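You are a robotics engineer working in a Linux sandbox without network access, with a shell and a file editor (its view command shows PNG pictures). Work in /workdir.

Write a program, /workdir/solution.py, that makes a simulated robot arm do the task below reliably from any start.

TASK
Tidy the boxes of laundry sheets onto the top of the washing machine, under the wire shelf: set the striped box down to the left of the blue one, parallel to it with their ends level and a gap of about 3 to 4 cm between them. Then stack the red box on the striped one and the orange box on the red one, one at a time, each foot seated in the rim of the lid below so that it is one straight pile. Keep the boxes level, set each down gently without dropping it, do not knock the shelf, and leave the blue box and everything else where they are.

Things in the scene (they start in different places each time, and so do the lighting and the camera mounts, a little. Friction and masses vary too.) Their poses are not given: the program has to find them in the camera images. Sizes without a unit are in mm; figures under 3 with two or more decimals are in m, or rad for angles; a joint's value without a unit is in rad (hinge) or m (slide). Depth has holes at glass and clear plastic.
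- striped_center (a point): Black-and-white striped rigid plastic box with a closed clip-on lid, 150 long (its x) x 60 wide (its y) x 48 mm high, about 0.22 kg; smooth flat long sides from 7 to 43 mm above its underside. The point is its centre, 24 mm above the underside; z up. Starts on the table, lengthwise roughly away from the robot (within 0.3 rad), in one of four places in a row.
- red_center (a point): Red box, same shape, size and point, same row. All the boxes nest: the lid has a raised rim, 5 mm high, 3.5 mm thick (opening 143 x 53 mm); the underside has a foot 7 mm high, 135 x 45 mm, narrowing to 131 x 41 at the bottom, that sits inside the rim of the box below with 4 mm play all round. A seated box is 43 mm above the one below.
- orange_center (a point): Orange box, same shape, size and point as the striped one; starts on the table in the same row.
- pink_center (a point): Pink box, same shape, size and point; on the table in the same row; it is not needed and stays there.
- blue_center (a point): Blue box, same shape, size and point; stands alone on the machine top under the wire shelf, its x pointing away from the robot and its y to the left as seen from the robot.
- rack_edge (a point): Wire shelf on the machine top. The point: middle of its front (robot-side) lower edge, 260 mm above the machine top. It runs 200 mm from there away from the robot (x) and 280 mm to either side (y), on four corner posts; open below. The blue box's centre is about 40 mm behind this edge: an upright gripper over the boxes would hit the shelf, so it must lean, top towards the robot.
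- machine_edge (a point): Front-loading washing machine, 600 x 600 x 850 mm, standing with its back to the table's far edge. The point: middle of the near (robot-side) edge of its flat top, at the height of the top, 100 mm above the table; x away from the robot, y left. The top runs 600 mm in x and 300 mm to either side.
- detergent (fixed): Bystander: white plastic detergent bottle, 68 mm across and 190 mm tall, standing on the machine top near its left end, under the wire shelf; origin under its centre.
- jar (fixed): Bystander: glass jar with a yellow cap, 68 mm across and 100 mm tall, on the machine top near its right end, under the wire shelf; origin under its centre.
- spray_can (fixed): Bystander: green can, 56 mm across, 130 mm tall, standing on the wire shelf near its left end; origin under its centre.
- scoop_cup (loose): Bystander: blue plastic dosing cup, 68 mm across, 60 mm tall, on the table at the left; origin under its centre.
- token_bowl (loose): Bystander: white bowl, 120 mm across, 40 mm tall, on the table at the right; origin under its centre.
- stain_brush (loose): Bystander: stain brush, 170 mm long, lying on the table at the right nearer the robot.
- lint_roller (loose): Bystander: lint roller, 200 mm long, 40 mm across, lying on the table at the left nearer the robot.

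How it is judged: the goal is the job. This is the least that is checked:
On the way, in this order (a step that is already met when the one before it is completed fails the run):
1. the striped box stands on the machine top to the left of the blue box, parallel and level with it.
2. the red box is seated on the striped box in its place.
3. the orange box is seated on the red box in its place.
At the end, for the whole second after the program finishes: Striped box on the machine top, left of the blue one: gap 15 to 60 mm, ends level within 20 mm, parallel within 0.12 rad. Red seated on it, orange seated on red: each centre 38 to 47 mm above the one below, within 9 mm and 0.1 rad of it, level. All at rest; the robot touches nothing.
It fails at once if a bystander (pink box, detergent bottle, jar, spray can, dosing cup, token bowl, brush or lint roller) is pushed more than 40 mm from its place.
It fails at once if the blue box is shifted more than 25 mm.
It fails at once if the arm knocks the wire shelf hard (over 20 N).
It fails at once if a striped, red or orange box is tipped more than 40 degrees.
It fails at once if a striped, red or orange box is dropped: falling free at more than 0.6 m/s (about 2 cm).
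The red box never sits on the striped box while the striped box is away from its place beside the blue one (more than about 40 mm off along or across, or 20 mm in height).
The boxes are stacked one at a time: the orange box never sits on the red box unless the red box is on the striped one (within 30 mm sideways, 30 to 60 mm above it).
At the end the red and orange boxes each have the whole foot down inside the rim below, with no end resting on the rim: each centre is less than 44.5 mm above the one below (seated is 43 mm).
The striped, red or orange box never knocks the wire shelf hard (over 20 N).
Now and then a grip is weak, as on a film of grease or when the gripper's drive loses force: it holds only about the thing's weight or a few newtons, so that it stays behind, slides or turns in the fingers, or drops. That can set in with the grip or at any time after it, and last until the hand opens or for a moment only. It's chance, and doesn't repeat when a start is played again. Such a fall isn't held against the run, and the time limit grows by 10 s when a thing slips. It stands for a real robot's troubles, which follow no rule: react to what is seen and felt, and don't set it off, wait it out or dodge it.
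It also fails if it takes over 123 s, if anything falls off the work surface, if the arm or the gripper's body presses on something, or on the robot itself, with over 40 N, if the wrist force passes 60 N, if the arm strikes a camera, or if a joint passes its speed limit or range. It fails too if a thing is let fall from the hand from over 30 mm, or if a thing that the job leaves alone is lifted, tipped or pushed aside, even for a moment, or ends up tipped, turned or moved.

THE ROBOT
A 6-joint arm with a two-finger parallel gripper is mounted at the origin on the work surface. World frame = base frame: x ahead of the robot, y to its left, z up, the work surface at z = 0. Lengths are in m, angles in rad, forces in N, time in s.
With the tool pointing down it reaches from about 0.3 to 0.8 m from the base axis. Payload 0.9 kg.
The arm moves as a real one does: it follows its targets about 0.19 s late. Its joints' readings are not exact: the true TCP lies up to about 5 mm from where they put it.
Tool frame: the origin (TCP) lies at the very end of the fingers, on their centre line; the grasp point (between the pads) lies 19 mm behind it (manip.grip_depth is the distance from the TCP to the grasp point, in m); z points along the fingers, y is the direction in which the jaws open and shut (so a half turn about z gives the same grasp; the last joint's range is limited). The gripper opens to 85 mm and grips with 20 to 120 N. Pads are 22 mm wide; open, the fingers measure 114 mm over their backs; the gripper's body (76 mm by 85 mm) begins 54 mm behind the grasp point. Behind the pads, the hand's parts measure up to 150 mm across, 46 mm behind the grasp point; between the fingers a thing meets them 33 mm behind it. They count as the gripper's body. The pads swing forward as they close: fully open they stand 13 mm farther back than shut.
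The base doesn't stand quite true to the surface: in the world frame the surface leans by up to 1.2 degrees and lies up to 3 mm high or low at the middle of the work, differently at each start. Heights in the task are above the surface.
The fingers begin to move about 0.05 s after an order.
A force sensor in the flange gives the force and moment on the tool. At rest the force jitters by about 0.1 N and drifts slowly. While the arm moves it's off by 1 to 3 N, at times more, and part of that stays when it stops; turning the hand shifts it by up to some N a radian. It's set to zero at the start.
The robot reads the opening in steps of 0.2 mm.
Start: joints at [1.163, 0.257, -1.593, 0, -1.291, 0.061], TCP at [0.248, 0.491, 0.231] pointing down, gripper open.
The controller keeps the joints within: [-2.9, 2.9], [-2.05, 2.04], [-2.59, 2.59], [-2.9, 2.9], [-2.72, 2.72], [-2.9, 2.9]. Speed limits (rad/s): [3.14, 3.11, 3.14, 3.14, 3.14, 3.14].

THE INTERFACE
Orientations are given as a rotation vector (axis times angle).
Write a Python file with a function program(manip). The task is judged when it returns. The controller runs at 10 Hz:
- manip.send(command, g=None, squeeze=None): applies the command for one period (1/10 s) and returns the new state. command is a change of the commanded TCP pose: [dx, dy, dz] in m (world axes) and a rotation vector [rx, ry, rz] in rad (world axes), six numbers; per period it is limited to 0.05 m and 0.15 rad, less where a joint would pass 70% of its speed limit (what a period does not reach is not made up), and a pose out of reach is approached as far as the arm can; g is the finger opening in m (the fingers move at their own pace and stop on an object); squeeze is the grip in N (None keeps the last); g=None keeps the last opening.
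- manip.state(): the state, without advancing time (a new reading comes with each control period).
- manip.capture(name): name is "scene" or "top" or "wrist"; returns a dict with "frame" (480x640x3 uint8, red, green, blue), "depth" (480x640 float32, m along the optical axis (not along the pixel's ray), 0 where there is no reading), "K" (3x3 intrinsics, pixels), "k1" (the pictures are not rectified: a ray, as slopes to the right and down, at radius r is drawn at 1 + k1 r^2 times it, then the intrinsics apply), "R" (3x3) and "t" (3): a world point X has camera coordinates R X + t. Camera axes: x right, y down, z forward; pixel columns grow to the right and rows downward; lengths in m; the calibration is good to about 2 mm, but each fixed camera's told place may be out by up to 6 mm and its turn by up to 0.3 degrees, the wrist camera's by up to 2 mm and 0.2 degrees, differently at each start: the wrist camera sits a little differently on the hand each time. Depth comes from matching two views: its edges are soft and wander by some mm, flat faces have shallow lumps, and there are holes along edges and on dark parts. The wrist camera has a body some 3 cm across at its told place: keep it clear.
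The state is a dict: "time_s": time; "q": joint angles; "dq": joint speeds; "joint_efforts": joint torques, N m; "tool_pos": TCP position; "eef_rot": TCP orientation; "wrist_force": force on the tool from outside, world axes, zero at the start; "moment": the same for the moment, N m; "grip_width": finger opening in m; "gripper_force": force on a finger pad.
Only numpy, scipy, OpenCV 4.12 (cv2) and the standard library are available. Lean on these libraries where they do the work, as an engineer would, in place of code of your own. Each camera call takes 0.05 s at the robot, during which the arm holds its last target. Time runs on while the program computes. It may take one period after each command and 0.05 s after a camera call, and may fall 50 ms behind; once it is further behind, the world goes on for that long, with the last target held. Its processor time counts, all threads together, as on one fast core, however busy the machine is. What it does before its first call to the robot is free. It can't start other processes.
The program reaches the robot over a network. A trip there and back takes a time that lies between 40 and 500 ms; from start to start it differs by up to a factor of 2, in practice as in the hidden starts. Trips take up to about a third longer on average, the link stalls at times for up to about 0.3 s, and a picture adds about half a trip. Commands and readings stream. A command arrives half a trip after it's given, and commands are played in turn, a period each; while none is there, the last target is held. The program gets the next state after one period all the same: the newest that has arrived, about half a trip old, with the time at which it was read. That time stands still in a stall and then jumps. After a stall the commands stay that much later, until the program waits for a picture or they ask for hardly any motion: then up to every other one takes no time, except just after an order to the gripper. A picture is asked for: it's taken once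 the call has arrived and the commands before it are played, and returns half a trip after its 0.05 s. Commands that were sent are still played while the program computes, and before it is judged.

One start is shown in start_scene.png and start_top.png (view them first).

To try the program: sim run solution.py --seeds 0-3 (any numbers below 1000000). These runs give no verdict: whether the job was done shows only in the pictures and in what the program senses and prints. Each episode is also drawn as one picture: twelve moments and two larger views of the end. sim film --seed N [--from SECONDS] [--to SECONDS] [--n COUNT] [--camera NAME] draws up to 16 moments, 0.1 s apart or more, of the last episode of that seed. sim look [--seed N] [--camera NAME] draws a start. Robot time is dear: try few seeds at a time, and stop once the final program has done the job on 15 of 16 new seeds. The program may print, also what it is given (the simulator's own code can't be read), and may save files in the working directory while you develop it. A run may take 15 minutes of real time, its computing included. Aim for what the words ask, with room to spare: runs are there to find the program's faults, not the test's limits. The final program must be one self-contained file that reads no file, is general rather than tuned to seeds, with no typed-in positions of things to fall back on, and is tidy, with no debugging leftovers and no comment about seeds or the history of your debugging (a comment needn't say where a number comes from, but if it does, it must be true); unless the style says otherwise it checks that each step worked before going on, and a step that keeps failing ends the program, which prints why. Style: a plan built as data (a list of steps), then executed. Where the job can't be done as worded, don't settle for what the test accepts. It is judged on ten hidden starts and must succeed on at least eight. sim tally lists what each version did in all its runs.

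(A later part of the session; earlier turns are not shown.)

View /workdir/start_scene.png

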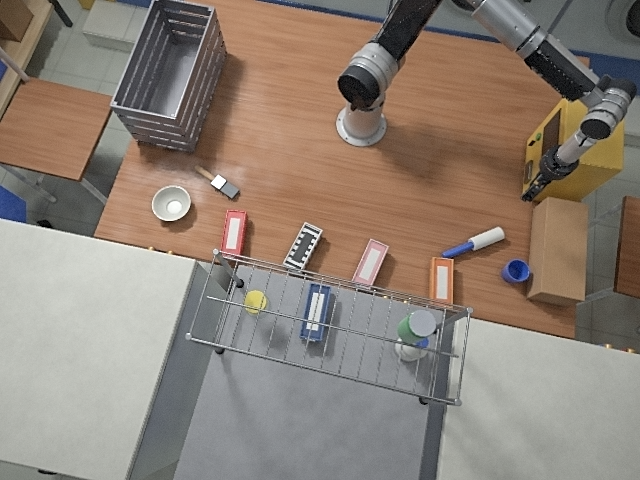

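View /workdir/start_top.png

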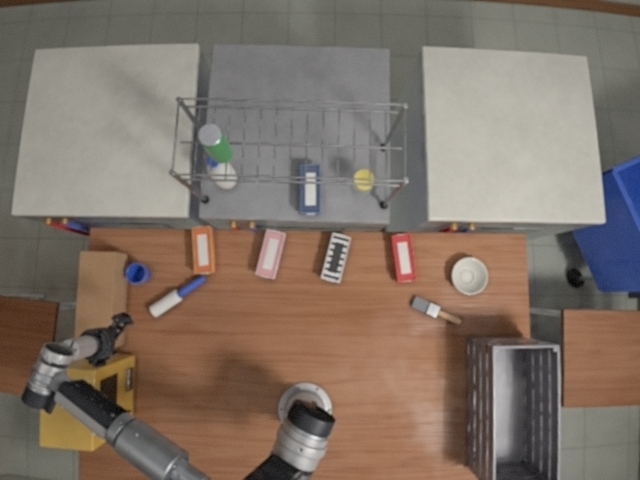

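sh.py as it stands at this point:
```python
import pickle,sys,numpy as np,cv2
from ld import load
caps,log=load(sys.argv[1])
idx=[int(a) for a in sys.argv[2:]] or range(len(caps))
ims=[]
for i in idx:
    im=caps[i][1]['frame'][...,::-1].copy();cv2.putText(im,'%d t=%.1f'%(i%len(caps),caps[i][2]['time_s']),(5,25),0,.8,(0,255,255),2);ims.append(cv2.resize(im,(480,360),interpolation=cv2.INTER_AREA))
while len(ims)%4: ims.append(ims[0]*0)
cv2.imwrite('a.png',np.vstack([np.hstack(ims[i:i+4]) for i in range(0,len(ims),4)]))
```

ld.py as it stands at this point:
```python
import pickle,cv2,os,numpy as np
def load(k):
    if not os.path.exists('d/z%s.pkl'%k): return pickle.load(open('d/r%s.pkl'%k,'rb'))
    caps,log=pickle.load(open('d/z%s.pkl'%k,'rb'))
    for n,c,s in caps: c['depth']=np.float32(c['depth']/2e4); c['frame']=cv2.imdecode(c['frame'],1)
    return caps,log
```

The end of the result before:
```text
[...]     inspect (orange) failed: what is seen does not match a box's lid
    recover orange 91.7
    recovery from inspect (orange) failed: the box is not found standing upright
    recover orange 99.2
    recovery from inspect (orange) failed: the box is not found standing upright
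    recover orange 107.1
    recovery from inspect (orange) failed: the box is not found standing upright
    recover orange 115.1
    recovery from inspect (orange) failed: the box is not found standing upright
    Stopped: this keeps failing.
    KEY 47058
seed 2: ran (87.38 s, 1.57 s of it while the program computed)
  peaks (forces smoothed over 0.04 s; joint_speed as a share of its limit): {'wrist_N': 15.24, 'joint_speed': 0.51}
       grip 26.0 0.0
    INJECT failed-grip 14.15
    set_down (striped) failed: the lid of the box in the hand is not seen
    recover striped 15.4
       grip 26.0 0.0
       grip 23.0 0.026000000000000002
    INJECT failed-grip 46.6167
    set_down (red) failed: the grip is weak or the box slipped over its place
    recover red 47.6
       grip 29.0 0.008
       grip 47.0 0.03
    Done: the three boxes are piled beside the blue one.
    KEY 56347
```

```bash
cd /workdir; sed -n '/INJECT failed-grip 39/,/recover orange 107/p' log_13.txt | cut -c1-140; python3 sh.py 47058 $(python3 -c "
from ld import *
c,l=load(47058);print(*[i for i,x in enumerate(c) if 39<x[2]['time_s']<58 or 88<x[2]['time_s']<100])")
```

View /workdir/a.png

```text
    INJECT failed-grip 39.0833
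       t=40.4 lag [-0.2 -0.4 -1.2 -0.1  2.3 -0.3] q [ 0.22  0.37 -1.71 -0.2  -0.53  0.32] 0.002
       fit 30 53 [656.1  92.6 168.6] [-0.007  0.085  0.019]
       fit 30 54 [656.1  92.7 168.6] [-0.002  0.084  0.019]
       fit 30 53 [656.1  92.7 168.6] [-0.002  0.084  0.019]
       fit 30 54 [656.1  92.7 168.5] [-0.002  0.082  0.019]
       fit 15 59 [661.2  92.7 168.2] [-0.004  0.087  0.02 ]
    set_down (red) failed: the lid of the box in the hand is not seen
    recover red 40.4
       t=41.4 lag [-0.2 -0.2 -0.3  0.1  0.6  0.1] q [ 0.22  0.37 -1.71 -0.19 -0.53  0.32] 0.001
       fit 30 56 [656.1  91.6 168.6] [-0.005  0.085  0.04 ]
       fit 31 55 [656.1  91.5 168.7] [-0.012  0.086  0.039]
       fit 30 56 [656.1  91.6 168.6] [-0.007  0.085  0.039]
       fit 31 56 [656.1  91.5 168.7] [-0.011  0.087  0.039]
       fit 31 55 [656.1  91.5 168.7] [-0.01   0.087  0.039]
       touch at -0.5 of 16.4 [4.8 4.7 4.7 4.8 8.3 9. ] 9.8
       t=47.0 lag [ 0.7 -0.4 -0.2  0.7  0.9 -0.7] q [ 0.32 -0.16 -1.9  -0.25 -0.82  0.44] 0.005
       misfit 0.84
       misfit 0.74
       misfit 0.74
       misfit 0.66
       misfit 0.31
       misfit 0.45
       misfit 0.18
       colour 359 0.48 0.37
       colour 221 0.31 0.35
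       colour 359 0.48 0.37
       colour 221 0.31 0.35
       colour 357 0.0 0.94
       colour 70 0.0 0.96
       colour 358 0.0 0.86
       t=50.1 lag [ 0.1 -0.2 -0.7  0.1  1.2 -0. ] q [ 0.26  0.08 -2.05 -0.43 -0.35  0.57] 0.002
       fit 50 175 [657.1  91.6 167. ] [-0.009  0.068  0.037]
       error [-43.3  -0.2   2.5] -0.0 [ 5.9  5.7 -0.6 -0.9]
    prepare red 50.1
       grip 32.0 0.012
    take red 50.1
       t=51.6 lag [-0.2 -0.1 -0.5 -0.1  1.2  0.2] q [ 0.26  0.09 -2.   -0.34 -0.44  0.48] 0.001
       fit 50 177 [657.1  91.6 167.1] [-0.009  0.066  0.038]
       width 0.059006 76.14668101072311 [-0.5  1.9 -0.1]
       t=56.1 lag [-0.  -0.1 -0.   0.1  0.4  0.2] q [ 0.23  0.27 -1.82 -0.18 -0.58  0.32] 0.001
       fit 36 142 [655.8  90.1 173.6] [-0.016  0.164  0.035]
       slip [  1.    1.5   5.6   4.5 -98.2   2.7] 0.059730000000000005 16 [ 0.3  1.7 -2.6] clear 11.2
    take (red) failed: the grip is weak or the box slipped as it was lifted
    recover red 56.1
       t=57.0 lag [-0.2 -0.1 -0.5 -0.   1.   0.2] q [ 0.23  0.27 -1.82 -0.18 -0.58  0.32] 0.001
       fit 35 141 [655.7  90.  173.7] [-0.018  0.164  0.036]
       slip [  1.1   1.6   6.    6.6 -98.9   1.7] 0.059730000000000005 16 [ 0.6  1.8 -2.2] clear 10.8
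       touch at 0.3 of 22.3 [-2.2 -2.1 -2.4 -2.5 -2.5 -0.1] 3.0
       t=61.2 lag [-0.2 -0.2 -0.3 -0.   0.7  0.2] q [ 0.25  0.11 -1.9  -0.23 -0.6   0.37] 0.002
       fit 58 178 [655.4  89.8 167.3] [-0.009  0.069  0.033]
       error [-45.1  -1.9   2.8] -0.005 [ 6.3  6.  -0.4 -0.6]
    prepare red 61.2
       grip 32.0 0.012
    take red 61.2
       t=62.8 lag [-0.2 -0.2 -0.5  0.   0.8  0.2] q [ 0.26  0.08 -2.   -0.34 -0.44  0.49] 0.001
       fit 48 177 [655.4  89.9 167.2] [-0.004  0.07   0.032]
       width 0.059006 76.02901250123978 [-0.   1.9  0.1]
       t=67.5 lag [-0.  -0.1 -0.   0.2  0.3  0.2] q [ 0.23  0.27 -1.82 -0.17 -0.58  0.32] 0.001
       fit 36 137 [656.4  88.6 179.2] [-0.009  0.079  0.03 ]
       slip [-0.9  1.5 -0.   4.9 -9.6  2.2] 0.059006 76 [ 0.1  2.  -2.6] clear 11.6
    carry red 67.5
    set_down red 67.5
       t=68.9 lag [ 0.2 -0.3 -0.9 -0.2  0.9  0.1] q [ 0.22  0.34 -1.75 -0.19 -0.51  0.32] 0.003
       fit 36 137 [700.1  93.6 176.5] [0.    0.016 0.038]
       slip [-0.8  1.5  0.   3.4 -8.5  2. ] 0.059006 76 [-0.5  1.6 -2.4] clear 10.6
       error [-0.5  0.2 12.8] 0.0 [12.6 12.7 12.9 13. ]
       touch at 7.4 of 14.0 [-2.1 -1.8 -1.6 -1.4 -1.2 -1.3] 0.4
       t=73.1 lag [-1.  -0.2  0.6  0.5  3.6 -0.9] q [ 0.22  0.36 -1.76 -0.2  -0.48  0.34] 0.001
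       fit 36 138 [701.3  93.5 164.1] [-0.001  0.018  0.038]
       slip [ -0.8   1.5   0.1   2.6 -12.1   2. ] 0.059006 77 [-1.2  0.9  5.9] clear 23.0
       error [1.  0.1 0.4] 0.001 [0.4 0.4 0.4 0.4]
       error [1.  0.1 0.4] 0.001 [0.4 0.4 0.4 0.4]
    inspect red 73.5
       t=75.6 lag [ 0.3 -0.3  0.1  0.2  0.  -0.1] q [ 0.24  0.18 -1.94 -0.38 -0.36  0.52] 0.003
       fit 52 176 [700.6  92.8 163. ] [-0.007  0.015  0.037]
       error [ 0.3 -0.5 -0.7] -0.001 [-0.8 -1.  -0.4 -0.7]
    prepare orange 75.6
       grip 47.0 0.024
    take orange 75.6
       t=79.7 lag [-0.3  0.1 -1.2  1.7  1.3 -0.1] q [-0.82  0.26 -2.16  1.59 -0.38 -1.99] 0.002
       fit 47 170 [ 498.1 -340.5   21.2] [-0.005  0.014 -0.25 ]
       width 0.058644 77.68858015537262 [-0.1  2.5 -1. ]
       t=83.2 lag [-0.5  0.5 -0.7  0.8  1.5  0.6] q [-0.85  0.38 -2.12  1.74 -0.42 -2.2 ] 0.002
       fit 37 153 [ 499.1 -342.4   33.6] [-0.002  0.014 -0.249]
       slip [-0.9  1.2  0.3 -3.8 -2.7 -1.2] 0.058644 78 [ 0.1  2.5 -4.1] clear 255.9
    carry orange 83.2
       t=87.2 lag [ 0.2  0.4 -0.6 -0.8  1.6  0.8] q [ 0.33 -0.25 -2.39 -0.79 -0.3   0.97] 0.004
       fit 36 151 [527.7  86.  224.6] [-0.001  0.016  0.036]
       slip [-0.8  1.3  0.2 -3.9 -2.5 -1.5] 0.058644 77 [-0.9  1.4 -3.2] clear 174.1
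    set_down orange 87.2
    INJECT failed-grip 88.7583
       t=89.5 lag [-0.3 -0.6 -1.7 -0.2  3.1 -0.9] q [ 0.23  0.18 -1.98 -0.68 -0.23  0.8 ] 0.005
       fit 36 150 [698.3  92.8 206.3] [-0.004  0.018  0.047]
       slip [  0.8   1.8  13.6  -1.5  -5.  -10.9] 0.062083000000000006 0 [-0.9  1.8 -1.5] clear 13.0
       error [-1.6  0.1  0.3] 0.01 [0.3 0.2 0.3 0.2]
       error [-1.6  0.1  0.3] 0.01 [0.3 0.2 0.3 0.2]
    inspect orange 90.0
       t=91.7 lag [-0.3 -0.1 -0.1  0.1  0.4  0.4] q [ 0.26  0.03 -1.99 -0.32 -0.45  0.45] 0.004
       fit 8 113 [677.4  91.  230.1] [-0.007  0.136  0.055]
    inspect (orange) failed: what is seen does not match a box's lid
    recover orange 91.7
       t=94.3 lag [ 0.6 -0.4 -0.4  0.5  1.3 -0.7] q [ 0.32 -0.16 -1.9  -0.25 -0.82  0.44] 0.005
       misfit 0.75
       misfit 0.75
       misfit 0.76
       colour 7 0.01 0.84
       colour 6 0.0 0.93
       colour 4 0.0 0.94
       t=96.2 lag [-0.6 -0.8 -1.6  0.   4.2 -1.5] q [ 0.34 -0.19 -2.01 -0.09 -1.09  0.37] 0.004
       t=99.2 lag [-0.1 -1.4 -0.6 -0.   1.  -1. ] q [-0.71  0.09 -1.72  0.18 -1.15 -0.77] 0.005
    recovery from inspect (orange) failed: the box is not found standing upright
    recover orange 99.2
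       t=102.3 lag [ 0.5  0.6 -0.6 -0.7  0.7  1.5] q [ 0.32 -0.16 -1.9  -0.25 -0.82  0.44] 0.005
       misfit 0.75
       misfit 0.75
       misfit 0.74
       colour 4 0.0 0.93
       colour 86 0.0 0.84
       colour 6 0.0 0.91
       t=104.2 lag [-0.6 -0.8 -1.5  0.1  4.2 -1.4] q [ 0.34 -0.19 -2.01 -0.09 -1.09  0.37] 0.005
       t=107.1 lag [-0.1 -1.4 -0.6 -0.   1.  -1. ] q [-0.71  0.09 -1.72  0.18 -1.15 -0.77] 0.006
    recovery from inspect (orange) failed: the box is not found standing upright
    recover orange 107.1
```

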